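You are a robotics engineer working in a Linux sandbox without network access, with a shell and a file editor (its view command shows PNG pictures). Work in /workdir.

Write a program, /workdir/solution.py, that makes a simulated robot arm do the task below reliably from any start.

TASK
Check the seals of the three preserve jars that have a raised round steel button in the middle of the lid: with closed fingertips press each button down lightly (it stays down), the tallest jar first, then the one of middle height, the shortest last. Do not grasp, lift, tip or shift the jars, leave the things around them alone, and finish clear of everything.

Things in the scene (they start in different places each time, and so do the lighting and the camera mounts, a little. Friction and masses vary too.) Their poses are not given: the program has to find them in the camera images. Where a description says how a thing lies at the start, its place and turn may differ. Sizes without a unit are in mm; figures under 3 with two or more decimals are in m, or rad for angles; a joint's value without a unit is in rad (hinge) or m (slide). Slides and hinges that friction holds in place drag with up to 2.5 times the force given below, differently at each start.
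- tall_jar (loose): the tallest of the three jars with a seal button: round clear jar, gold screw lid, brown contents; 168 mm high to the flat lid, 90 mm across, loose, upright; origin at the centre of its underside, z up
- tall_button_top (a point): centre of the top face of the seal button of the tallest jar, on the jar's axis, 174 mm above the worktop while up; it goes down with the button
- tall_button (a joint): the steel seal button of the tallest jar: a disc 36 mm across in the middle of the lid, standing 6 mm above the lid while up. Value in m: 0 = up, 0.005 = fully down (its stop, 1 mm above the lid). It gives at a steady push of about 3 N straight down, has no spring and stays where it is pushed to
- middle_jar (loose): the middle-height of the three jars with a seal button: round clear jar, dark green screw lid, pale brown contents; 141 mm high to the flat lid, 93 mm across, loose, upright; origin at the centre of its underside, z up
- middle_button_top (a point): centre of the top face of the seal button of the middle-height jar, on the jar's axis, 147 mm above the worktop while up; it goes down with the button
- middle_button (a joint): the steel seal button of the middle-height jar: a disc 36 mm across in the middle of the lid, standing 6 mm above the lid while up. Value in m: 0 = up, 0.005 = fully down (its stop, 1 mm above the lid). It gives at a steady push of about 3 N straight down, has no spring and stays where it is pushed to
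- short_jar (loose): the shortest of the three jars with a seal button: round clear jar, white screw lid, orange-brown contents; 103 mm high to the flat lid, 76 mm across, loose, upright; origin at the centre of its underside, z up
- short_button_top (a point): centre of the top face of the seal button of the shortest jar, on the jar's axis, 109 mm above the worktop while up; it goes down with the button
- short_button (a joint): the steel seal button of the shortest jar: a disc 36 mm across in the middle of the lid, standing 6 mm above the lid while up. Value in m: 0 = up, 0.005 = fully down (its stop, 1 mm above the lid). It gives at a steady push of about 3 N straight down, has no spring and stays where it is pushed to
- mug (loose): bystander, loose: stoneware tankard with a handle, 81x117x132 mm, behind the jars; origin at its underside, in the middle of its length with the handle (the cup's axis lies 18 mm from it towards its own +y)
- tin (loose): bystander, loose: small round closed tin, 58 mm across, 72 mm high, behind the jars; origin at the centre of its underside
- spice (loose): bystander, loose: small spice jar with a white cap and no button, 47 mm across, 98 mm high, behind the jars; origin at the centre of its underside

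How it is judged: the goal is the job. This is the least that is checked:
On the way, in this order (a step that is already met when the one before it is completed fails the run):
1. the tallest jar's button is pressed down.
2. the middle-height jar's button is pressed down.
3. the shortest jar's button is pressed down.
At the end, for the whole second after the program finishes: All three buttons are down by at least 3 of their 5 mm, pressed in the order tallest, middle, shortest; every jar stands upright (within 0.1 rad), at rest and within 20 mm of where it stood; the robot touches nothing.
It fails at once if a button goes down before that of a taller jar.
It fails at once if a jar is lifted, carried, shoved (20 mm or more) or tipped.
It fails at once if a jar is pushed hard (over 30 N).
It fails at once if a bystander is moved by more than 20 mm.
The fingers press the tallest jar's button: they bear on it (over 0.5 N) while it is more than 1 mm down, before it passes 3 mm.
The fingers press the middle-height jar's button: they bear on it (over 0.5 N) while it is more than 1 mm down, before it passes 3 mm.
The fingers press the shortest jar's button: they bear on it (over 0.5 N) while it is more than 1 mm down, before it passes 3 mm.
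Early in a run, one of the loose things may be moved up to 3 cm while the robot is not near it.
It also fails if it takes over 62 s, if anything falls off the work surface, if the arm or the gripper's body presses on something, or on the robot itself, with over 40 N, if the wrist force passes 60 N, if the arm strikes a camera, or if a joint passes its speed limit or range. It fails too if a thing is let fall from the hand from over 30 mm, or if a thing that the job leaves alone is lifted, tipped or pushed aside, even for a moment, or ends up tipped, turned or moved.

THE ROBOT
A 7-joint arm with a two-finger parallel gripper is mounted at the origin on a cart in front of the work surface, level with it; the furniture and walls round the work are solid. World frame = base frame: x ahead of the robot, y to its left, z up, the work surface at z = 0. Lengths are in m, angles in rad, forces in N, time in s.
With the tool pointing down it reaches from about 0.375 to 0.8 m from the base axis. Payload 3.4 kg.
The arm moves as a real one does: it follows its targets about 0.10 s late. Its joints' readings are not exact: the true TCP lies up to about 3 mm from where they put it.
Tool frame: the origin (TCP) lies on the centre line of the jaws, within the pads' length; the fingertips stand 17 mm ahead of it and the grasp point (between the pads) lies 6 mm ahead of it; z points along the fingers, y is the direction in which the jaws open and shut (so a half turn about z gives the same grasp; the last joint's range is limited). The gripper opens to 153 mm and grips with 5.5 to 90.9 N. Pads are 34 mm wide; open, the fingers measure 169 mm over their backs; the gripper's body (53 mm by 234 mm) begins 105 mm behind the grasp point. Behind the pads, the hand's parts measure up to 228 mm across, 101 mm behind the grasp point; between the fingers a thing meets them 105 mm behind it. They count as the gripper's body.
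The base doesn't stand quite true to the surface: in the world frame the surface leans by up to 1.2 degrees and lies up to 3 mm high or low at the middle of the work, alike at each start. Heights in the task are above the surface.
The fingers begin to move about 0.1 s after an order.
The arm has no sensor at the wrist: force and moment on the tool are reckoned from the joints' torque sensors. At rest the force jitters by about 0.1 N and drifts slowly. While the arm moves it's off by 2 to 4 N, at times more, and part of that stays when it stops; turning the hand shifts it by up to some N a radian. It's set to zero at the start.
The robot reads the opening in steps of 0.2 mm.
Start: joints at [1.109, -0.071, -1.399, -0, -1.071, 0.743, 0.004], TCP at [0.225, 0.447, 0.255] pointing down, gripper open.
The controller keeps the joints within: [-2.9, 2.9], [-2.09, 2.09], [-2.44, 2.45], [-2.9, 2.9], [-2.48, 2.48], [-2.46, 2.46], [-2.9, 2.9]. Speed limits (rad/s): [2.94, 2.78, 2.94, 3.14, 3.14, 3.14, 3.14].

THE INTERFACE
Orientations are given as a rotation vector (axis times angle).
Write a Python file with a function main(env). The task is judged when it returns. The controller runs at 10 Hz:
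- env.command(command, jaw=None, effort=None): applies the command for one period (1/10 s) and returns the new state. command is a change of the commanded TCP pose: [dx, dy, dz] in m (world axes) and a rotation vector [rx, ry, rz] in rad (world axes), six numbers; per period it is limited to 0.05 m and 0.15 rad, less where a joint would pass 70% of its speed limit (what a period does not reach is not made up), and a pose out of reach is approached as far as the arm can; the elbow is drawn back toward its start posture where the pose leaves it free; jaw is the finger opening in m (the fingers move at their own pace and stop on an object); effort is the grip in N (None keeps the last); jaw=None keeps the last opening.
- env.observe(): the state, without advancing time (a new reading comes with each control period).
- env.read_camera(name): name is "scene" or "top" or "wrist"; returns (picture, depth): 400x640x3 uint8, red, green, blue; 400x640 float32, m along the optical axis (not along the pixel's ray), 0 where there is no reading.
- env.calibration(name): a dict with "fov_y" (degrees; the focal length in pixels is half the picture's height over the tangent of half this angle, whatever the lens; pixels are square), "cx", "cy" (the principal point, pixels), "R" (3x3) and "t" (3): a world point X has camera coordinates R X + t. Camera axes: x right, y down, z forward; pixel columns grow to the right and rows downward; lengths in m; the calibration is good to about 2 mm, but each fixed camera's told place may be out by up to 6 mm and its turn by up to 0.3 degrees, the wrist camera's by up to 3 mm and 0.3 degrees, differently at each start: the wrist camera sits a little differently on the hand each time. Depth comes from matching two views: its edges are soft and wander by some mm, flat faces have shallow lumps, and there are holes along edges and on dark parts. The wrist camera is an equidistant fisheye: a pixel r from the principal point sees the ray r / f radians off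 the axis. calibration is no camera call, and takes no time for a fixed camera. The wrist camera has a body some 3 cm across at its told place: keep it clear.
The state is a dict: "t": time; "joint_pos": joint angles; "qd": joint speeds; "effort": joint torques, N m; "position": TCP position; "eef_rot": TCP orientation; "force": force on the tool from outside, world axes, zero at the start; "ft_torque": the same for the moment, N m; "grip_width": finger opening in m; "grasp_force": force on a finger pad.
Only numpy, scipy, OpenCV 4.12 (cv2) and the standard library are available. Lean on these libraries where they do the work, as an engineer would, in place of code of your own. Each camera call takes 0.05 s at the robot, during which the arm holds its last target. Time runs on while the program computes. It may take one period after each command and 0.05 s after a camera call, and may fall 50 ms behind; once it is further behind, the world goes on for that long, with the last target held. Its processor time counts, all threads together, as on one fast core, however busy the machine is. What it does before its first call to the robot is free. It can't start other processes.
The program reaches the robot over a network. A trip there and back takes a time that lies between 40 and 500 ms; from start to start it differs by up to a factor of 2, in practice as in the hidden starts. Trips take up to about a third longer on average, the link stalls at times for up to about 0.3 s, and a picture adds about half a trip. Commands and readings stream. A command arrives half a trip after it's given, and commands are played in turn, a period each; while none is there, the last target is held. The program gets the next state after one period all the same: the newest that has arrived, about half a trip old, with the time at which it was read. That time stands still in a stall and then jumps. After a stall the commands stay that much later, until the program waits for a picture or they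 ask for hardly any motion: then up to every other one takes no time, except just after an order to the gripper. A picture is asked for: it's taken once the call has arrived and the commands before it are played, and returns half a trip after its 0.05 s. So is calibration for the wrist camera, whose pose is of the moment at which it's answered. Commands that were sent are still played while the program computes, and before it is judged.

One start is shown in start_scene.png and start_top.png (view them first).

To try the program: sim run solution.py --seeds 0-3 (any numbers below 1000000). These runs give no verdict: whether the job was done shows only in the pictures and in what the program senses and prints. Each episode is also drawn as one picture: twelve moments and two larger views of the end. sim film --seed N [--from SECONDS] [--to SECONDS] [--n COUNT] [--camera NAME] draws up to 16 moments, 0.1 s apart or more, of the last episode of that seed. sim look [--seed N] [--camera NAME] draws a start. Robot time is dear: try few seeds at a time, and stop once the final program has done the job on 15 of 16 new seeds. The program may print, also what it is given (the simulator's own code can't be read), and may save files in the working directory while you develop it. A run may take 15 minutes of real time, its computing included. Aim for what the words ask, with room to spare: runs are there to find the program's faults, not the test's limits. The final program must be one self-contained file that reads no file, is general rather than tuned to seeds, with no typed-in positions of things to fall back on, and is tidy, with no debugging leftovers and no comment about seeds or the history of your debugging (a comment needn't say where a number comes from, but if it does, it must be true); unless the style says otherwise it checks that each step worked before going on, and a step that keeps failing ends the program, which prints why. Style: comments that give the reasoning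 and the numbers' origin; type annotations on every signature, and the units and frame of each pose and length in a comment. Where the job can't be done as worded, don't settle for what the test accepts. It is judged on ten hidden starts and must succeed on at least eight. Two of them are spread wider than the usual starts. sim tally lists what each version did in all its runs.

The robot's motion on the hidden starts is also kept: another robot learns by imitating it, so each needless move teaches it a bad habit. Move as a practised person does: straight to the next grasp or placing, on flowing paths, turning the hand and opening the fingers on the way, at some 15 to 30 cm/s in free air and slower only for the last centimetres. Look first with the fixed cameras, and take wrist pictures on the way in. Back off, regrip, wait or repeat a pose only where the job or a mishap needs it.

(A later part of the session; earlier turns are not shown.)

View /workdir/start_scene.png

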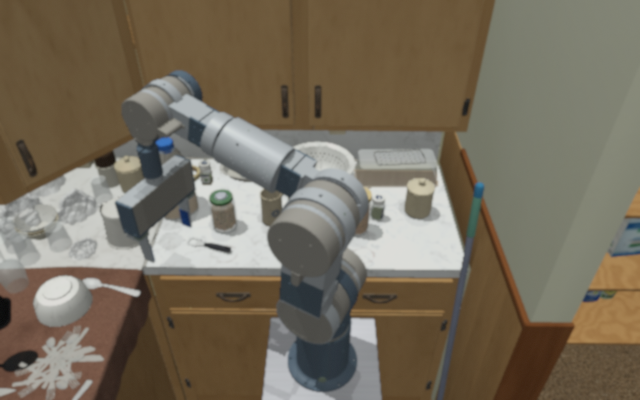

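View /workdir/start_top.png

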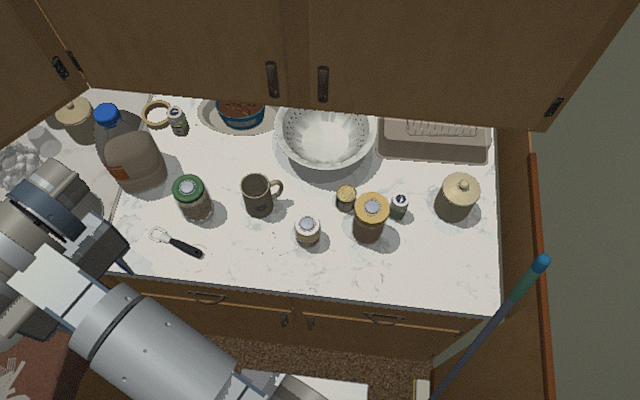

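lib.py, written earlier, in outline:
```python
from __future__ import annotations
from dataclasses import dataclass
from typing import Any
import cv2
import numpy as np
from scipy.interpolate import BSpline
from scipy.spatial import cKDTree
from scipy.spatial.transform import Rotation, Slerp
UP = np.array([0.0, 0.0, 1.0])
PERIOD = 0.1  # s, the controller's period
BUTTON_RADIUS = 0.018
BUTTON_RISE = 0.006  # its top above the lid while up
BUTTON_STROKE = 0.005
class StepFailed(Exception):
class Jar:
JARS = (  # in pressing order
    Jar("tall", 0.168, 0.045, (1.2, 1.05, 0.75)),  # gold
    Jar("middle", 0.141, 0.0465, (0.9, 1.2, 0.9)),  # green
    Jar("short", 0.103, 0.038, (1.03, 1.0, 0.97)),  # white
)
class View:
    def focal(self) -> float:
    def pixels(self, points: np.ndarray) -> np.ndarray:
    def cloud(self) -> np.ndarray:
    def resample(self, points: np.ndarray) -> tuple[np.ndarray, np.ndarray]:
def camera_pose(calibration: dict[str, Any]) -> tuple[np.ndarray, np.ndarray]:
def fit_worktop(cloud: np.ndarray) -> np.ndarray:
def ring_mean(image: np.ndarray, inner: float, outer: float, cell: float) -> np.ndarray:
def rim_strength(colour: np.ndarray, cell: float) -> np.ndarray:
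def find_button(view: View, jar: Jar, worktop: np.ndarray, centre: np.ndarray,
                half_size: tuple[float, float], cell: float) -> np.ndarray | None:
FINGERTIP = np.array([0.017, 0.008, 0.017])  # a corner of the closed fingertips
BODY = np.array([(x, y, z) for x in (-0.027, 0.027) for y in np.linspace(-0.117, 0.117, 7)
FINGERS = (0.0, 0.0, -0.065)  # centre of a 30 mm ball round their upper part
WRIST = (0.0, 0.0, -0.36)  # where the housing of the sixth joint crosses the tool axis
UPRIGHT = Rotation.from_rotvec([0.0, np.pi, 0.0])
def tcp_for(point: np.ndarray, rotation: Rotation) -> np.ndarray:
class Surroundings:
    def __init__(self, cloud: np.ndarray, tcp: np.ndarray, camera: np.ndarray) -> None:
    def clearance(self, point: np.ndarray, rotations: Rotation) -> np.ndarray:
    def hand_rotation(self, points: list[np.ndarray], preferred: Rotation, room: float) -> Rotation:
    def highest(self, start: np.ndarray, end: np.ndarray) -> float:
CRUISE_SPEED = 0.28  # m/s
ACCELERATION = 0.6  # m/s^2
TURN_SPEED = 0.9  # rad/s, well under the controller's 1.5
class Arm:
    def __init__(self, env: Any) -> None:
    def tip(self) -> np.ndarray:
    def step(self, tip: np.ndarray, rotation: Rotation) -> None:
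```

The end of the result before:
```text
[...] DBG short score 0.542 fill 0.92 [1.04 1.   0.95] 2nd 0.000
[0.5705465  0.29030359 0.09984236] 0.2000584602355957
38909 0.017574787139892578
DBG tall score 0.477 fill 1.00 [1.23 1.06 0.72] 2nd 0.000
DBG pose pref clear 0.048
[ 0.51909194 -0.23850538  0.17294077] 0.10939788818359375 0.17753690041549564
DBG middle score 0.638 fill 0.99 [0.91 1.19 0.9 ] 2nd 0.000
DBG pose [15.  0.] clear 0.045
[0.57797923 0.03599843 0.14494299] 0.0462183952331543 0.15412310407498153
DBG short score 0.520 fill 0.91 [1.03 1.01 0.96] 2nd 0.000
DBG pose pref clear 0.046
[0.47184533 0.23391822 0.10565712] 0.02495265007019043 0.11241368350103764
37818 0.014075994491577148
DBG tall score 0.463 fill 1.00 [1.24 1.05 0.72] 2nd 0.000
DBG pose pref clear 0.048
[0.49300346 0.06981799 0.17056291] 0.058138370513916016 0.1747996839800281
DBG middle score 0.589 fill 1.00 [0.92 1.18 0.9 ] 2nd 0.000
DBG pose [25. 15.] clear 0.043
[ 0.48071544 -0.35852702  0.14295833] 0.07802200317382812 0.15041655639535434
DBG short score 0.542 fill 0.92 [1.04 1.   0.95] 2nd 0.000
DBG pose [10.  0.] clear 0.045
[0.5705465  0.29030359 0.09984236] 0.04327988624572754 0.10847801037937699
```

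```bash
cd /workdir; sim run dev.py --seeds 0 --film; ls pics
```

```text
seed 0: ran (21.52 s, 0.39 s of it while the program computed)
  peaks (forces smoothed over 0.04 s; joint_speed as a share of its limit): {'wrist_N': 28.07, 'joint_speed': 0.25}
  printed:
    DBG tall score 0.477 fill 1.00 [1.23 1.06 0.72] 2nd 0.000
    DBG middle score 0.638 fill 0.99 [0.91 1.19 0.9 ] 2nd 0.000
    DBG short score 0.520 fill 0.91 [1.03 1.01 0.96] 2nd 0.000
    DBG pose pref clear 0.048
    DBG tall score 0.190 fill 1.00 [1.28 1.07 0.66] 2nd 0.000
    pic t 3.5583 3.3667 cmd-obs [ 1.2 -0.3 -0.5] [ 0.51157797 -0.24514021  0.17293355] [-7.5 -6.6 -0. ]
    DBG tall score 0.211 fill 1.00 [1.28 1.07 0.66] 2nd 0.000
    pic t 4.0167 3.85 cmd-obs [ 0.1 -0.9 -0.8] [ 0.50856721 -0.23905227  0.17302416] [-10.5  -0.5   0.1]
    DBG tall score 0.029 fill 0.71 [1.12 1.04 0.84] 2nd 0.000
    pic t 5.2083 5.025 cmd-obs [-0.5 -0.5 -1.3] None None
    5.31 cmd 9.5 obs 11.3 [-0.4 -0.7  0.4]
    5.41 cmd 9.0 obs 11.3 [-0.3 -0.7  0.6]
    5.51 cmd 8.5 obs 11.1 [-0.2 -0.9  0.5]
    5.61 cmd 8.0 obs 10.3 [-0.3 -0.7  0.8]
    5.71 cmd 7.5 obs 9.3 [ 0.4 -1.3  0.5]
    5.81 cmd 7.0 obs 8.6 [ 0.3 -0.4  0.6]
    5.90 cmd 6.5 obs 8.1 [ 0.5 -0.7  0.8]
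    6.01 cmd 6.0 obs 7.6 [ 0.7 -0.5  0.7]
    6.12 cmd 5.5 obs 7.0 [ 0.7 -0.1  0.3]
    6.22 cmd 5.0 obs 6.5 [ 1.2 -0.5  0.5]
    6.31 cmd 4.5 obs 6.0 [ 1.  -0.   0.4]
    6.41 cmd 4.0 obs 5.6 [ 1.4 -0.2  0.6]
    6.49 cmd 3.5 obs 5.2 [ 1.2 -0.   1. ]
    6.61 cmd 3.0 obs 4.5 [1.1 0.  0.9]
    6.72 cmd 2.5 obs 4.0 [1.  0.5 0.8]
    6.81 cmd 2.0 obs 3.6 [0.5 0.5 0.8]
    6.92 cmd 1.5 obs 3.0 [0.5 0.9 1. ]
    7.01 cmd 1.0 obs 2.5 [0.3 0.6 0.7]
    7.12 cmd 0.5 obs 2.0 [0.2 0.9 0.9]
    7.22 cmd -0.0 obs 1.5 [0.4 1.2 0.9]
    7.30 cmd -0.5 obs 1.1 [0.8 0.7 0.7]
    7.41 cmd -1.0 obs 0.5 [0.8 0.4 0.7]
    7.50 cmd -1.5 obs 0.1 [1.2 0.4 1.9]
    7.61 cmd -2.0 obs -0.1 [0.5 1.4 5.8]
    7.71 cmd -2.5 obs -0.4 [0.6 1.6 5.6]
    7.81 cmd -3.0 obs -0.9 [0.8 1.6 5.5]
    7.91 cmd -3.5 obs -1.4 [1.2 1.6 5.8]
    8.01 cmd -4.0 obs -1.9 [0.8 1.4 6. ]
    8.11 cmd -4.5 obs -2.4 [1.2 1.6 6. ]
    8.22 cmd -5.0 obs -2.9 [0.8 1.4 6.3]
    8.31 cmd -5.5 obs -3.4 [0.3 1.1 6.8]
    8.40 cmd -6.0 obs -3.8 [0.1 1.  6.8]
    8.51 cmd -6.5 obs -4.4 [0.5 1.  6.8]
    8.61 cmd -7.0 obs -4.9 [0.3 0.8 6.7]
    8.71 cmd -7.5 obs -5.1 [-1.   1.5 14. ]
    8.80 hold -7.5 obs -5.1 [-1.6  1.7 16.6]
    8.92 hold -7.5 obs -5.2 [-2.4  2.1 20.2]
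    9.01 hold -7.5 obs -5.1 [-2.6  2.2 20.3]
    9.11 hold -7.5 obs -5.2 [-2.7  2.2 20.4]
    DBG pose pref clear 0.042
    DBG middle score 0.404 fill 1.00 [0.9  1.23 0.88] 2nd 0.000
    pic t 10.6 10.4083 cmd-obs [-0.4  0.1 -1.8] [0.57124    0.03473558 0.14140566] [-6.7 -1.3 -3.5]
    DBG middle score 0.456 fill 0.99 [0.87 1.27 0.86] 2nd 0.000
    pic t 11.0833 10.9 cmd-obs [-0.2  0.4 -0.7] [0.57141751 0.03557365 0.14226341] [-6.6 -0.4 -2.7]
    DBG middle score 0.000 fill 0.00 [1.11 0.99 0.9 ] 2nd 0.000
    pic t 12.3583 12.175 cmd-obs [-0.7 -0.1 -1.1] None None
    12.47 cmd 9.0 obs 11.1 [-0.6  0.8  0.3]
    12.57 cmd 8.0 obs 10.9 [-0.5  0.9  0.5]
    12.65 cmd 7.0 obs 10.3 [-0.3  1.   0.6]
    12.77 cmd 6.0 obs 9.0 [0.2 1.5 0.9]
    12.88 cmd 5.0 obs 7.9 [0.5 0.9 1.3]
    12.97 cmd 4.0 obs 7.0 [0.6 0.2 1.7]
    13.07 cmd 3.0 obs 5.9 [1.3 0.5 1.9]
    13.17 cmd 2.0 obs 4.7 [0.5 0.5 1.9]
    13.27 cmd 1.0 obs 3.6 [ 0.4 -0.3  1.4]
    13.38 cmd 0.0 obs 2.5 [-0.3 -0.2  1.9]
    13.47 cmd -1.0 obs 1.6 [-1.3  0.2  1.8]
    13.57 cmd -2.0 obs 0.6 [-1.3  0.4  1.9]
    13.67 cmd -3.0 obs -0.4 [-1.1 -0.3  5.6]
    13.77 cmd -4.0 obs -1.0 [-1.1 -0.6  5.1]
    13.86 cmd -5.0 obs -2.0 [-1.4 -0.5  6.1]
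    13.96 cmd -6.0 obs -3.1 [-2.5 -0.3  6.2]
    14.07 cmd -7.0 obs -4.4 [-2.   0.1  5.9]
    14.16 cmd -8.0 obs -5.3 [-2.7 -0.2 13.1]
    14.28 hold -8.0 obs -5.4 [-5.2  0.2 20.7]
    14.37 hold -8.0 obs -5.5 [-6.6  0.1 26.7]
    14.47 hold -8.0 obs -5.5 [-6.6  0.1 26.7]
    14.57 hold -8.0 obs -5.4 [-6.6  0.1 26.7]
    DBG pose pref clear 0.046
    DBG short score 0.398 fill 0.77 [1. 1. 1.] 2nd 0.000
    pic t 15.85 15.6667 cmd-obs [-1.2 -0.1 -2.3] [0.4499632  0.22567596 0.10062006] [-21.9  -8.2  -5. ]
    DBG short score 0.430 fill 0.78 [1.02 1.   0.98] 2nd 0.000
    pic t 16.3333 16.1583 cmd-obs [-0.5  0.4 -0.8] [0.48452874 0.2293784  0.09662117] [12.7 -4.5 -9. ]
    DBG short score 0.000 fill 0.00 [0.95 1.   1.05] 2nd 0.000
    pic t 17.625 17.4333 cmd-obs [-0.7 -0.5 -1.1] None None
    17.73 cmd 9.0 obs 11.2 [-0.9 -0.5 -1.3]
    17.84 cmd 8.0 obs 11.0 [-0.9 -0.  -0.9]
    17.93 cmd 7.0 obs 10.3 [-0.2  0.  -0.7]
    18.03 cmd 6.0 obs 9.2 [0.7 0.2 0.5]
    18.13 cmd 5.0 obs 7.9 [1.1 1.  0.4]
    18.23 cmd 4.0 obs 6.7 [0.2 0.5 0.3]
    18.33 cmd 3.0 obs 5.6 [ 0.4 -0.4  5.9]
    18.38 cmd 2.0 obs 5.4 [-0.3 -0.3  6. ]
    18.52 cmd 1.0 obs 4.2 [-0.1 -0.7  7.1]
    18.63 cmd -0.0 obs 3.1 [-0.4  0.   6.3]
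    18.73 cmd -1.0 obs 2.1 [-1.   0.2  6. ]
    18.84 cmd -2.0 obs 1.0 [-0.8  0.3  6.1]
    18.93 cmd -3.0 obs 0.5 [-1.7 -1.1 19.5]
    19.03 hold -3.0 obs 0.5 [-2.5 -1.8 22. ]
    19.13 hold -3.0 obs 0.4 [-3.3 -2.1 28.2]
    19.23 hold -3.0 obs 0.4 [-3.5 -2.1 28.1]
    19.33 hold -3.0 obs 0.4 [-3.7 -2.1 27.9]
    DBG short score 0.000 fill 0.00 [1.11 0.99 0.9 ] 2nd 0.000
    pic t 20.125 19.9333 cmd-obs [-1.8 -0.9 -1.8] None None
seed 0 drawn, picture: /workdir/pics/film_3_0.png
1 run
film_3_0.png
look_1.png
look_10.png
look_11.png
look_12.png
look_13.png
look_14.png
look_15.png
look_16.png
look_2.png
look_3.png
look_4.png
look_5.png
look_6.png
look_7.png
look_8.png
look_9.png
```

View /workdir/pics/film_3_0.png

```bash
cd /workdir; python3 -c "
import pickle,cv2,numpy as np
d=pickle.load(open('e1.pkl','rb'))
ims=[d['pics'][i][0][80:320,160:480,::-1] for i in (1,2,4,5,7,9)]
cv2.imwrite('m.png',cv2.resize(np.vstack([np.hstack(ims[i:i+3]) for i in (0,3)]),None,fx=1.6,fy=1.6))
"
```

View /workdir/m.png

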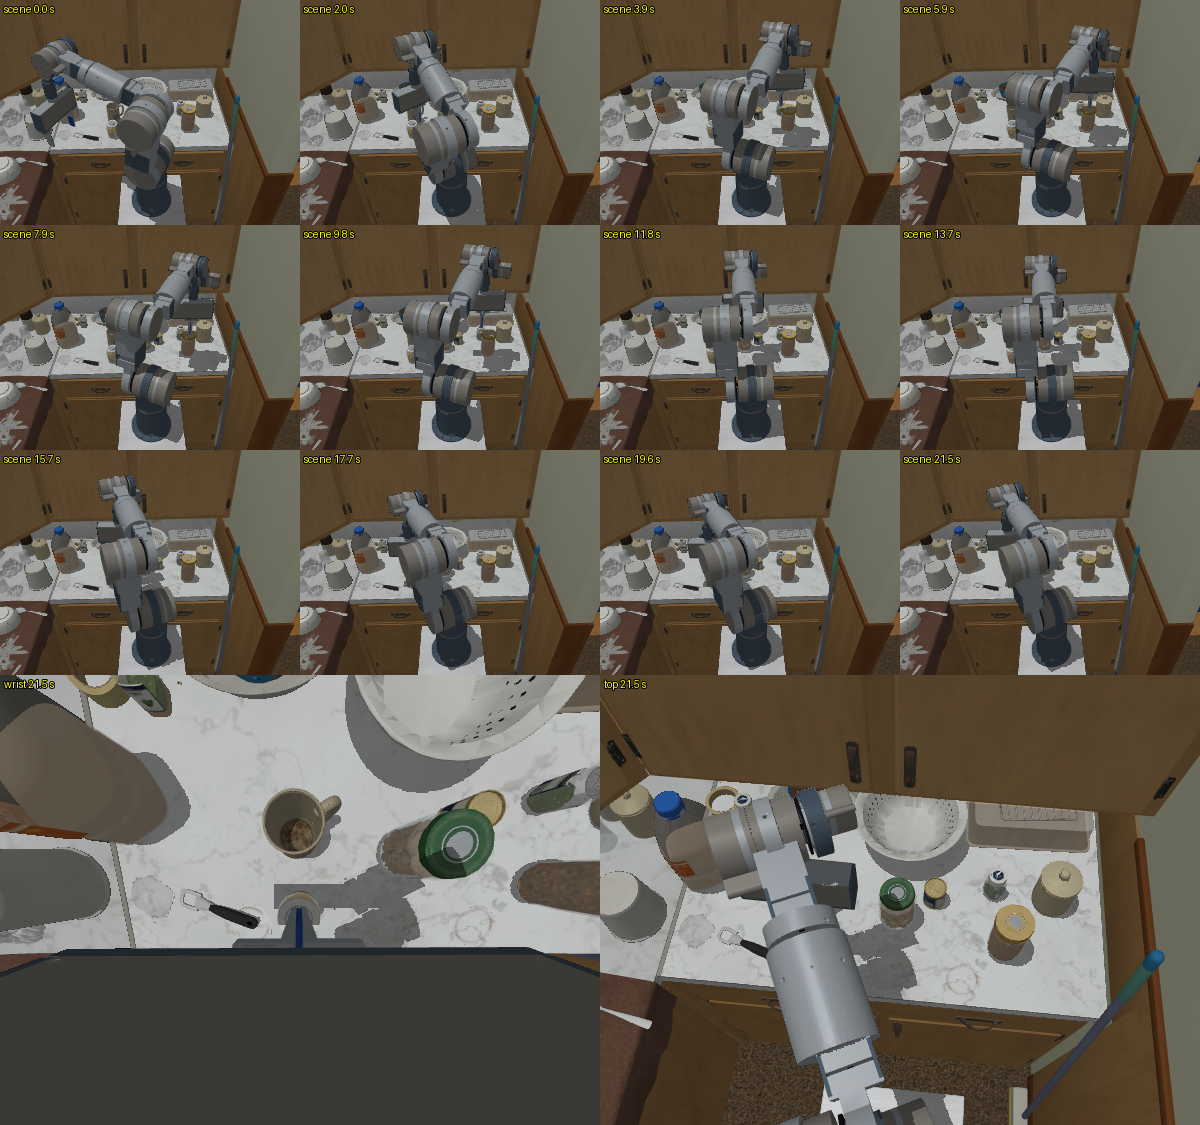

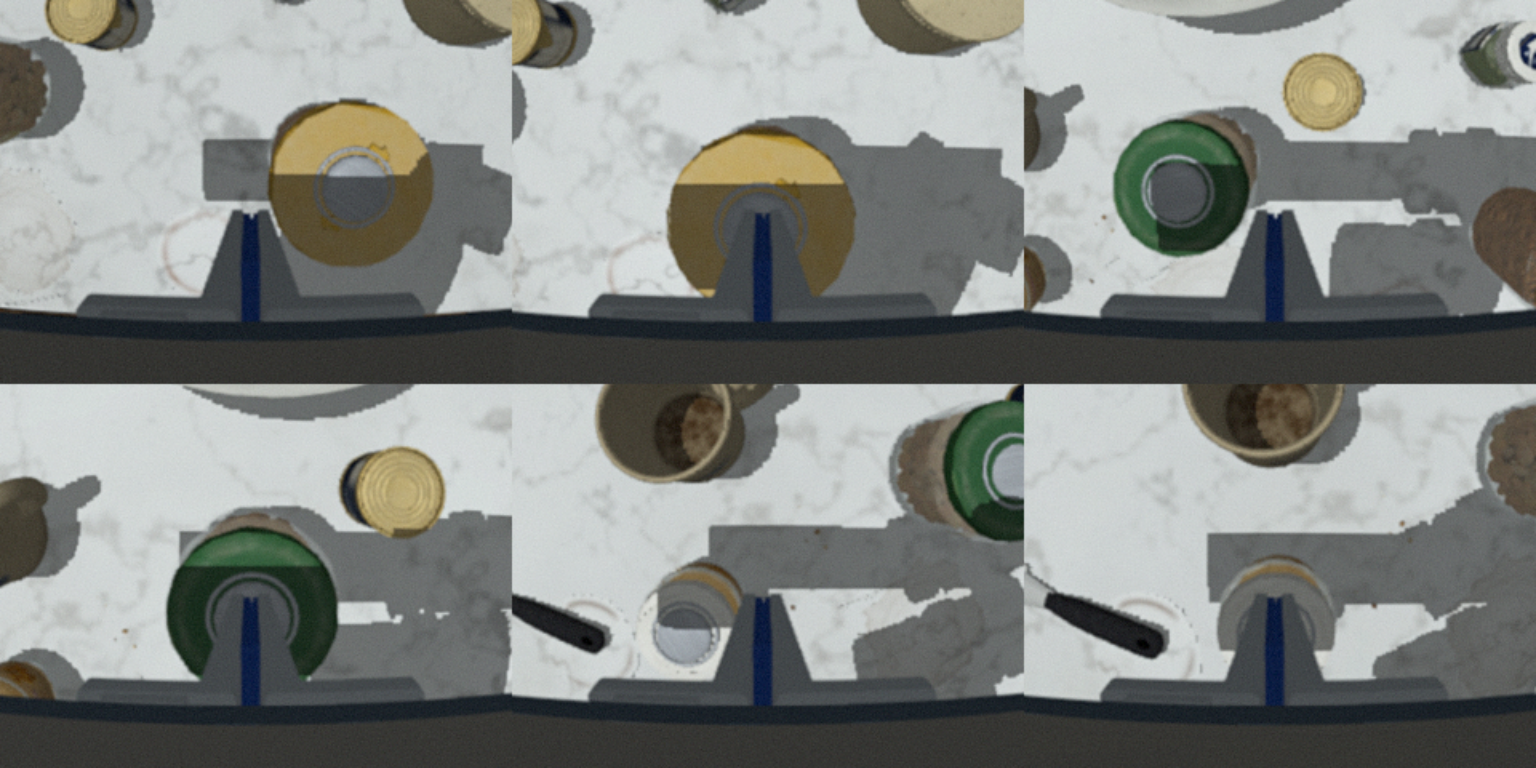

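```bash
cd /workdir; cat > t4.py <<'E'
from lib import *
import pickle
d=pickle.load(open('e1.pkl','rb')); w=d['w']
row=[]
for i in (0,1,3,4,6,7):
    im,dp,s,cmd,n=d['pics'][i]; j=JARS[i//3]; p=d['B'][i//3]
    R=Rotation.from_rotvec(s['eef_rot'])
    v=View(im,dp,d['cw'],True,R.as_matrix()@d['A'],s['position']+R.apply(d['o']))
    x,y=np.meshgrid(p[0]+np.arange(-.06,.06,.0005),p[1]+np.arange(-.06,.06,.0005))
    z=w[0]*x+w[1]*y+w[2]+j.height+.006
    col,ab=v.resample(np.dstack([x,y,z]))
    a=(col[...,::-1]*255).astype('u1').copy(); b=cv2.applyColorMap((np.clip(np.nan_to_num(ab,nan=-1)/.02+.7,0,1)*255).astype('u1'),2)
    row.append(np.vstack([a,b]))
cv2.imwrite('m.png',np.hstack(row))
np.set_printoptions(precision=1,suppress=True)
for s,c,r in d['L']:
    if s['t']<5.4 or 9<s['t']<12.6 or 14.5<s['t']<17.8: print('%.2f'%s['t'],c*1e3,(c-s['position'])*1e3,s['force'],s['grip_width'],s['joint_pos'])
E
python3 t4.py
```

View /workdir/m.png

```text
0.66 [226.7 440.9 254.6] [ 2.4 -5.5 -0.2] [-0.  -0.1 -0. ] 0.1529 [ 1.1 -0.1 -1.4  0.  -1.1  0.7  0. ]
0.72 [231.4 429.9 254.2] [  7.  -16.3  -0.7] [-0.2  0.8 -0.3] 0.1529 [ 1.1 -0.1 -1.4  0.  -1.1  0.7  0. ]
0.86 [238.5 413.4 253.5] [ 10.8 -25.6  -1.2] [-0.   1.1  0.4] 0.13574 [ 1.1 -0.1 -1.4  0.  -1.1  0.7 -0. ]
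0.95 [248.  391.5 252.6] [ 15.4 -36.2  -1.7] [-0.8  1.2 -0.3] 0.11616 [ 1.1 -0.1 -1.4  0.  -1.1  0.7 -0. ]
1.05 [258.9 365.9 251.6] [ 18.8 -43.9  -2.1] [-0.6  2.  -1.1] 0.09416000000000001 [ 1.  -0.1 -1.5  0.  -1.1  0.7 -0. ]
1.16 [270.  340.3 250.6] [ 19.3 -44.9  -2.2] [-0.8  1.   0. ] 0.06996000000000001 [ 1.  -0.2 -1.5  0.  -1.1  0.7 -0. ]
1.26 [281.  314.7 249.6] [ 20.1 -46.2  -2.3] [0.1 0.6 0.7] 0.04796 [ 0.9 -0.2 -1.5  0.  -1.1  0.7 -0.1]
1.37 [292.  289.  248.5] [ 19.4 -44.7  -2.3] [-0.6  1.8 -1.2] 0.02376 [ 0.9 -0.3 -1.6  0.  -1.2  0.7 -0.1]
1.46 [303.1 263.4 247.5] [ 20.4 -46.9  -2.4] [ 1.2  0.3 -0.6] 0.00528 [ 0.8 -0.3 -1.6  0.  -1.2  0.7 -0.1]
1.56 [314.1 237.7 246.5] [ 20.4 -46.9  -2.4] [-0.7  1.1 -0.9] 0.00066 [ 0.8 -0.3 -1.6  0.  -1.2  0.7 -0.1]
1.67 [325.1 212.1 245.4] [ 19.6 -44.8  -2.3] [ 0.1  2.8 -1.9] 0.00044 [ 0.7 -0.4 -1.6  0.  -1.2  0.6 -0.1]
1.77 [336.2 186.5 244.4] [ 19.6 -44.8  -2.4] [ 1.3  1.2 -2.3] 0.00044 [ 0.6 -0.4 -1.7  0.  -1.2  0.6 -0.1]
1.86 [347.2 160.8 243.4] [ 20.6 -47.   -2.4] [ 1.2  0.6 -0.5] 0.00044 [ 0.6 -0.4 -1.7  0.  -1.2  0.6 -0.1]
1.96 [358.2 135.2 242.3] [ 20.7 -47.1  -2.5] [ 1.5  1.4 -1. ] 0.00044 [ 0.5 -0.4 -1.7  0.  -1.2  0.6 -0.2]
2.07 [369.3 109.6 241.3] [ 20.4 -46.3  -2.4] [ 0.5 -0.4 -2.3] 0.00044 [ 0.4 -0.4 -1.7  0.  -1.2  0.6 -0.2]
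2.16 [380.3  83.9 240.3] [ 22.1 -49.2  -2.6] [ 2.3  0.8 -1.5] 0.00044 [ 0.4 -0.4 -1.7  0.  -1.2  0.6 -0.2]
2.26 [391.4  58.3 239.2] [ 22.7 -49.2  -2.5] [ 0.5 -0.3 -0.6] 0.00044 [ 0.3 -0.4 -1.7  0.  -1.2  0.6 -0.2]
2.36 [402.4  32.6 238.2] [ 22.6 -49.2  -2.3] [ 1.5 -0.9 -2.4] 0.00044 [ 0.2 -0.4 -1.7  0.  -1.2  0.6 -0.2]
2.46 [413.5   7.  237.2] [ 22.3 -49.3  -2.3] [ 2.4 -0.4 -0.9] 0.00044 [ 0.1 -0.4 -1.7  0.  -1.2  0.6 -0.2]
2.56 [424.5 -18.7 236.2] [ 22.5 -49.3  -2.4] [ 3.1 -0.9 -0.6] 0.00044 [ 0.1 -0.4 -1.7  0.  -1.2  0.6 -0.2]
2.66 [435.6 -44.3 235.1] [ 22.5 -49.3  -2.4] [ 2.  -1.2 -0.9] 0.00044 [ 0.  -0.3 -1.6  0.  -1.2  0.6 -0.2]
2.76 [446.6 -70.  234.1] [ 22.7 -49.4  -2.4] [ 3.4 -1.4 -0.9] 0.00044 [-0.  -0.3 -1.6  0.  -1.2  0.6 -0.3]
2.87 [457.6 -95.6 233.1] [ 21.9 -47.3  -2.4] [ 2.3 -2.5 -0.8] 0.00044 [-0.1 -0.3 -1.6  0.  -1.1  0.7 -0.3]
2.97 [ 468.7 -121.3  232. ] [ 21.9 -47.3  -2.4] [ 3.2 -1.1 -0.7] 0.00044 [-0.2 -0.2 -1.6  0.  -1.1  0.7 -0.3]
3.07 [ 478.8 -144.8  231.1] [ 21.1 -45.2  -2.4] [ 5.3 -2.1 -1.2] 0.00044 [-0.2 -0.2 -1.5  0.  -1.1  0.7 -0.3]
3.15 [ 486.7 -163.1  230.4] [ 19.9 -42.3  -2.3] [ 2.9 -3.4 -1.5] 0.00044 [-0.2 -0.1 -1.5  0.  -1.1  0.7 -0.3]
3.26 [ 492.1 -175.7  229.8] [ 14.6 -29.7  -1.7] [ 3.6 -2.4 -0.2] 0.00044 [-0.3 -0.1 -1.5  0.  -1.1  0.7 -0.3]
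3.37 [ 495.4 -183.4  229.5] [  9.6 -17.8  -1.1] [ 2.5 -4.8 -0.9] 0.00044 [-0.3 -0.  -1.4  0.  -1.   0.7 -0.3]
3.65 [ 495.4 -183.4  229.5] [ 0.5  0.2 -0.5] [ 1.9 -1.9 -1.4] 0.00044 [-0.4  0.  -1.4  0.  -1.   0.7 -0.4]
3.75 [ 495.4 -183.4  229.5] [ 0.5 -0.5 -0.7] [ 1.9 -1.9 -2. ] 0.00044 [-0.4  0.  -1.4  0.  -1.   0.7 -0.4]
3.85 [ 495.4 -183.4  229.5] [ 0.3 -0.8 -0.8] [ 2.  -2.7 -1.4] 0.00044 [-0.3  0.  -1.4  0.  -1.   0.7 -0.4]
4.13 [ 496.5 -188.2  229.5] [ 1.  -5.6 -0.8] [ 2.1 -2.6 -1.2] 0.00044 [-0.3  0.  -1.4  0.  -1.   0.7 -0.4]
4.22 [ 498.7 -197.5  229. ] [  2.9 -14.1  -1.3] [ 2.6 -1.2 -1.3] 0.00044 [-0.4  0.  -1.4  0.  -1.   0.7 -0.4]
4.33 [ 502.  -211.1  227. ] [  4.6 -21.9  -3.1] [ 1.9 -1.3 -2.2] 0.00044 [-0.4  0.  -1.4  0.  -1.   0.7 -0.4]
4.42 [ 505.7 -226.7  221.3] [  5.7 -27.4  -8.3] [ 2.9 -1.2 -1.4] 0.00044 [-0.4  0.  -1.4  0.  -1.   0.7 -0.4]
4.53 [ 507.8 -236.   212.2] [  3.9 -21.2 -14.6] [ 3.2 -2.7  1.1] 0.00044 [-0.4  0.1 -1.3  0.  -1.   0.7 -0.4]
4.62 [ 508.5 -238.8  204.1] [  1.6 -10.4 -16.8] [ 2.4 -3.5  0.6] 0.00044 [-0.4  0.1 -1.3  0.  -1.   0.7 -0.4]
4.72 [ 508.6 -239.1  200. ] [  0.4  -1.8 -11.4] [ 3.  -3.4  0.2] 0.00044 [-0.4  0.1 -1.3  0.  -1.   0.7 -0.4]
4.83 [ 508.6 -239.1  200. ] [ 1.  -0.1 -2.9] [ 3.3 -3.7 -1.1] 0.00044 [-0.4  0.1 -1.3  0.  -1.   0.7 -0.4]
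4.92 [ 508.6 -239.1  200. ] [ 1.8 -0.8  1.1] [ 3.3 -3.2 -1.2] 0.00044 [-0.4  0.1 -1.3  0.  -1.   0.7 -0.4]
5.03 [ 508.6 -239.1  200. ] [ 1.  -1.   0.7] [ 2.5 -3.2 -1.1] 0.00044 [-0.4  0.1 -1.3  0.  -1.   0.7 -0.4]
5.31 [ 508.6 -239.1  199.5] [-0.5 -0.5 -1.8] [ 2.2 -3.9 -0.8] 0.00044 [-0.4  0.1 -1.3  0.  -1.   0.7 -0.4]
9.01 [ 508.6 -239.1  182.5] [-0.3 -0.2 -2.4] [-0.1 -0.9 19.2] 0.00044 [-0.4  0.1 -1.4  0.  -1.   0.7 -0.4]
9.11 [ 508.6 -239.1  182.5] [-0.2 -0.2 -2.3] [-0.2 -1.  19.2] 0.00044 [-0.4  0.1 -1.4  0.  -1.   0.7 -0.4]
9.21 [ 508.6 -238.9  188.2] [-0.2 -0.   3.4] [-0.2 -1.  19.2] 0.00044 [-0.4  0.1 -1.4  0.  -1.   0.7 -0.4]
9.31 [ 508.9 -237.7  199.5] [ 0.   1.2 14.4] [ 1.7 -2.1  5. ] 0.00044 [-0.4  0.1 -1.4  0.  -1.   0.7 -0.4]
9.42 [ 510.2 -232.4  215.4] [ 2.3  6.  26.8] [ 3.2 -4.  -3.1] 0.00044 [-0.4  0.1 -1.4  0.  -1.   0.7 -0.4]
9.45 [ 514.5 -215.4  228.5] [ 7.2 22.6 37.1] [ 2.5 -3.8 -3.1] 0.00044 [-0.4  0.1 -1.4  0.  -1.   0.7 -0.4]
9.61 [ 521.1 -189.5  229.5] [10.1 41.7 13.6] [ 2.3 -6.5 -1.1] 0.00044 [-0.4  0.1 -1.3 -0.  -1.   0.7 -0.4]
9.71 [ 527.7 -163.2  229.5] [ 9.8 52.  -1.3] [ 2.5 -6.5  0.2] 0.00044 [-0.4  0.1 -1.3 -0.  -1.   0.8 -0.4]
9.81 [ 534.3 -137.   229.5] [ 9.3 52.9 -5.5] [ 4.5 -5.2  1.5] 0.00044 [-0.3  0.1 -1.3 -0.  -1.   0.8 -0.3]
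9.91 [ 541.  -110.7  229.5] [11.  51.1 -4. ] [ 3.2 -4.3  1.2] 0.00044 [-0.3  0.1 -1.3 -0.  -1.   0.8 -0.3]
9.99 [547.6 -84.5 229.5] [12.9 54.7 -2.9] [ 1.8 -5.  -1.3] 0.00044 [-0.3  0.1 -1.3 -0.  -1.   0.8 -0.3]
10.11 [553.6 -60.7 229.5] [11.5 47.5 -2.9] [ 2.6 -2.9  1.3] 0.00044 [-0.2  0.1 -1.3 -0.  -1.   0.8 -0.2]
10.21 [558.2 -42.5 229.5] [ 9.5 39.9 -3. ] [ 2.4 -4.6 -1.4] 0.00044 [-0.1  0.1 -1.3 -0.  -1.   0.8 -0.1]
10.31 [561.4 -29.6 229.5] [ 6.9 29.2 -3.1] [ 3.5 -3.8  0.3] 0.00044 [-0.1  0.1 -1.3 -0.  -1.   0.8 -0.1]
10.41 [563.3 -22.2 229.5] [ 4.1 18.2 -3.1] [ 3.5 -2.4 -0.6] 0.00044 [-0.1  0.1 -1.3 -0.  -1.   0.8 -0.1]
10.70 [563.3 -22.2 229.5] [-0.4 -0.6 -1.2] [ 3.7 -3.8  0.2] 0.00044 [-0.   0.1 -1.3 -0.  -1.   0.8 -0. ]
10.80 [563.3 -22.2 229.5] [-0.4  0.1 -1.2] [ 3.4 -3.7  0.6] 0.00044 [-0.   0.1 -1.3 -0.  -1.   0.8 -0. ]
10.90 [563.3 -22.2 229.5] [-0.3  0.4 -0.9] [ 3.3 -3.3  0.8] 0.00044 [-0.   0.1 -1.3 -0.  -1.   0.8 -0. ]
11.18 [564.  -17.1 229.4] [ 0.5  5.5 -0.9] [ 3.2 -3.4  0.3] 0.00044 [-0.   0.1 -1.3 -0.  -1.   0.8 -0. ]
11.28 [565.4  -7.2 228.4] [ 1.8 14.1 -1.9] [ 2.5 -4.4 -0.2] 0.00044 [-0.   0.1 -1.3 -0.  -1.   0.8 -0. ]
11.38 [567.4   7.  224.2] [ 3.2 22.2 -5.4] [ 2.1 -4.1  0.1] 0.00044 [-0.   0.1 -1.3 -0.  -1.   0.8 -0. ]
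11.49 [569.6  22.7 212.7] [  3.8  26.2 -15.3] [ 2.5 -4.4 -1.1] 0.00044 [-0.   0.1 -1.3 -0.  -1.   0.8 -0. ]
11.58 [570.9  31.7 196.3] [  1.9  21.8 -27.6] [ 4.  -3.8  0.5] 0.00044 [ 0.   0.1 -1.3 -0.  -1.   0.8  0. ]
11.68 [571.3  34.8 182.6] [ -0.5   9.9 -29.8] [ 4.3 -3.2  1.3] 0.00044 [ 0.   0.1 -1.3 -0.  -1.   0.7  0. ]
11.78 [571.4  35.5 173.5] [  0.4   1.6 -21.3] [ 4.8 -2.4 -0.7] 0.00044 [ 0.1  0.1 -1.3 -0.  -1.   0.7  0.1]
11.88 [571.4  35.6 169.3] [  2.2  -0.5 -11.1] [ 4.2 -2.8 -1.6] 0.00044 [ 0.1  0.1 -1.3 -0.  -0.9  0.7  0.1]
11.98 [571.4  35.6 169.3] [ 2.4 -0.4 -1.7] [ 3.9 -3.6 -1.3] 0.00044 [ 0.1  0.1 -1.4 -0.  -0.9  0.7  0.1]
12.07 [571.4  35.6 169.3] [ 1.2 -0.3  0.2] [ 3.9 -3.9 -1.6] 0.00044 [ 0.1  0.1 -1.4 -0.  -0.9  0.7  0.1]
12.18 [571.4  35.6 169.3] [-0.  -0.1 -0.4] [ 3.4 -3.6 -1.5] 0.00044 [ 0.1  0.1 -1.4 -0.  -0.9  0.7  0.1]
12.47 [571.4  35.6 168.3] [-0.7 -0.1 -2.1] [ 2.7 -2.8 -1.2] 0.00044 [ 0.1  0.1 -1.4 -0.  -0.9  0.7  0.1]
12.57 [571.4  35.6 167.3] [-0.8 -0.1 -2.9] [ 2.8 -2.7 -1.1] 0.00044 [ 0.1  0.1 -1.4 -0.  -0.9  0.7  0.1]
14.57 [571.4  35.6 151.3] [-0.2 -0.3 -2.6] [-3.2 -3.5 25.2] 0.00044 [ 0.1  0.2 -1.4 -0.  -0.9  0.7  0.1]
14.67 [571.4  35.6 157. ] [-0.2 -0.2  3.2] [-3.2 -3.5 25.2] 0.00044 [ 0.1  0.2 -1.4 -0.  -0.9  0.7  0.1]
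14.76 [571.1  36.2 168.5] [-0.6  0.3 14.6] [-1.8 -3.4 13. ] 0.00044 [ 0.1  0.2 -1.4 -0.  -0.9  0.7  0.1]
14.87 [569.8  38.8 185.4] [-1.2  2.8 28.8] [ 3.2 -3.6 -1.7] 0.00044 [ 0.1  0.2 -1.4 -0.  -0.9  0.7  0.1]
14.95 [564.4  49.6 204. ] [-5.  13.1 39.2] [ 3.1 -3.1 -3.1] 0.00044 [ 0.1  0.1 -1.4 -0.  -0.9  0.7  0.1]
15.07 [552.4  73.5 206.1] [-16.7  33.1  20. ] [ 3.5 -5.4 -1.4] 0.00044 [ 0.1  0.1 -1.3 -0.  -1.   0.7  0.1]
15.18 [540.2  97.8 206.1] [-26.1  44.1  -0.4] [ 4.6 -6.4  1.6] 0.00044 [ 0.1  0.1 -1.3 -0.  -1.   0.7  0.1]
15.27 [527.9 122.2 206.1] [-28.7  47.4  -6.4] [ 3.6 -4.6  0.5] 0.00044 [ 0.1  0.1 -1.3 -0.  -1.   0.7  0.1]
15.37 [516.8 144.4 206.1] [-24.9  44.3  -4.8] [ 3.2 -4.5 -1.7] 0.00044 [ 0.2  0.1 -1.4 -0.  -1.   0.7  0.2]
15.47 [508.2 161.4 206.1] [-19.7  37.   -3. ] [ 2.1 -3.3 -1.4] 0.00044 [ 0.2  0.  -1.4 -0.  -1.   0.7  0.2]
15.57 [502.2 173.4 206.1] [-14.6  27.   -2.9] [ 4.5 -4.2 -1. ] 0.00044 [ 0.3  0.  -1.4 -0.  -1.   0.7  0.3]
15.67 [498.8 180.3 206.1] [-9.7 16.7 -3.3] [ 4.7 -2.8 -1.9] 0.00044 [ 0.3  0.  -1.4 -0.  -1.   0.7  0.3]
15.96 [498.8 180.3 206.1] [-0.4 -0.8 -1.5] [ 2.6 -2.4 -0.6] 0.00044 [ 0.4  0.  -1.4 -0.  -1.   0.7  0.4]
16.06 [498.8 180.3 206.1] [-0.7 -0.  -1.4] [ 2.7 -2.4 -0.6] 0.00044 [ 0.4  0.  -1.4 -0.  -1.   0.7  0.4]
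16.16 [498.8 180.3 206.1] [-0.7  0.3 -1.2] [ 2.5 -2.1 -0.7] 0.00044 [ 0.3  0.  -1.4 -0.  -1.   0.7  0.4]
16.40 [497.2 185.8 205.8] [-2.1  5.9 -1. ] [ 2.1 -2.3 -0.2] 0.00044 [ 0.3  0.  -1.4 -0.  -1.   0.7  0.4]
16.54 [494.1 196.4 203.4] [-4.6 15.1 -3.2] [ 3.5 -3.  -0.3] 0.00044 [ 0.4  0.  -1.4 -0.  -1.   0.7  0.4]
16.63 [490.1 210.2 194.5] [ -6.8  23.7 -11.5] [ 2.4 -3.3 -0.9] 0.00044 [ 0.4  0.  -1.4 -0.  -1.   0.7  0.4]
16.73 [486.7 221.8 175.6] [ -8.1  24.1 -27.9] [ 3.5 -4.2  0.7] 0.00044 [ 0.4  0.  -1.4 -0.  -1.   0.7  0.4]
16.83 [485.2 227.2 154.7] [ -6.7  15.  -39.8] [ 4.  -3.3  2.1] 0.00044 [ 0.4  0.  -1.4 -0.  -1.   0.7  0.4]
16.94 [484.7 228.9 138.8] [ -2.7   4.4 -35.1] [ 3.5 -3.5 -0.6] 0.00044 [ 0.4  0.  -1.5 -0.  -1.   0.6  0.4]
17.04 [484.5 229.3 128.4] [  1.6   1.  -22.7] [ 3.1 -1.7  1. ] 0.00044 [ 0.4  0.  -1.5 -0.  -1.   0.6  0.4]
17.12 [484.5 229.4 123.6] [  3.2   0.9 -14. ] [ 3.2 -3.  -0.9] 0.00044 [ 0.4  0.1 -1.5 -0.  -1.   0.6  0.4]
17.23 [484.5 229.4 123.6] [ 2.4  0.5 -2.8] [ 2.7 -3.8 -0.9] 0.00044 [ 0.4  0.1 -1.5 -0.  -1.   0.6  0.4]
17.34 [484.5 229.4 123.6] [ 0.5 -0.2 -0.4] [ 2.9 -4.4 -1.4] 0.00044 [ 0.4  0.1 -1.5 -0.  -1.   0.6  0.4]
17.43 [484.5 229.4 123.6] [-0.2 -0.4 -0.7] [ 2.9 -5.1 -1. ] 0.00044 [ 0.4  0.1 -1.5 -0.  -1.   0.6  0.4]
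17.73 [484.5 229.4 122.6] [-0.7 -0.5 -2.2] [ 2.  -5.6 -2.3] 0.00044 [ 0.4  0.1 -1.5 -0.  -1.   0.6  0.4]
```

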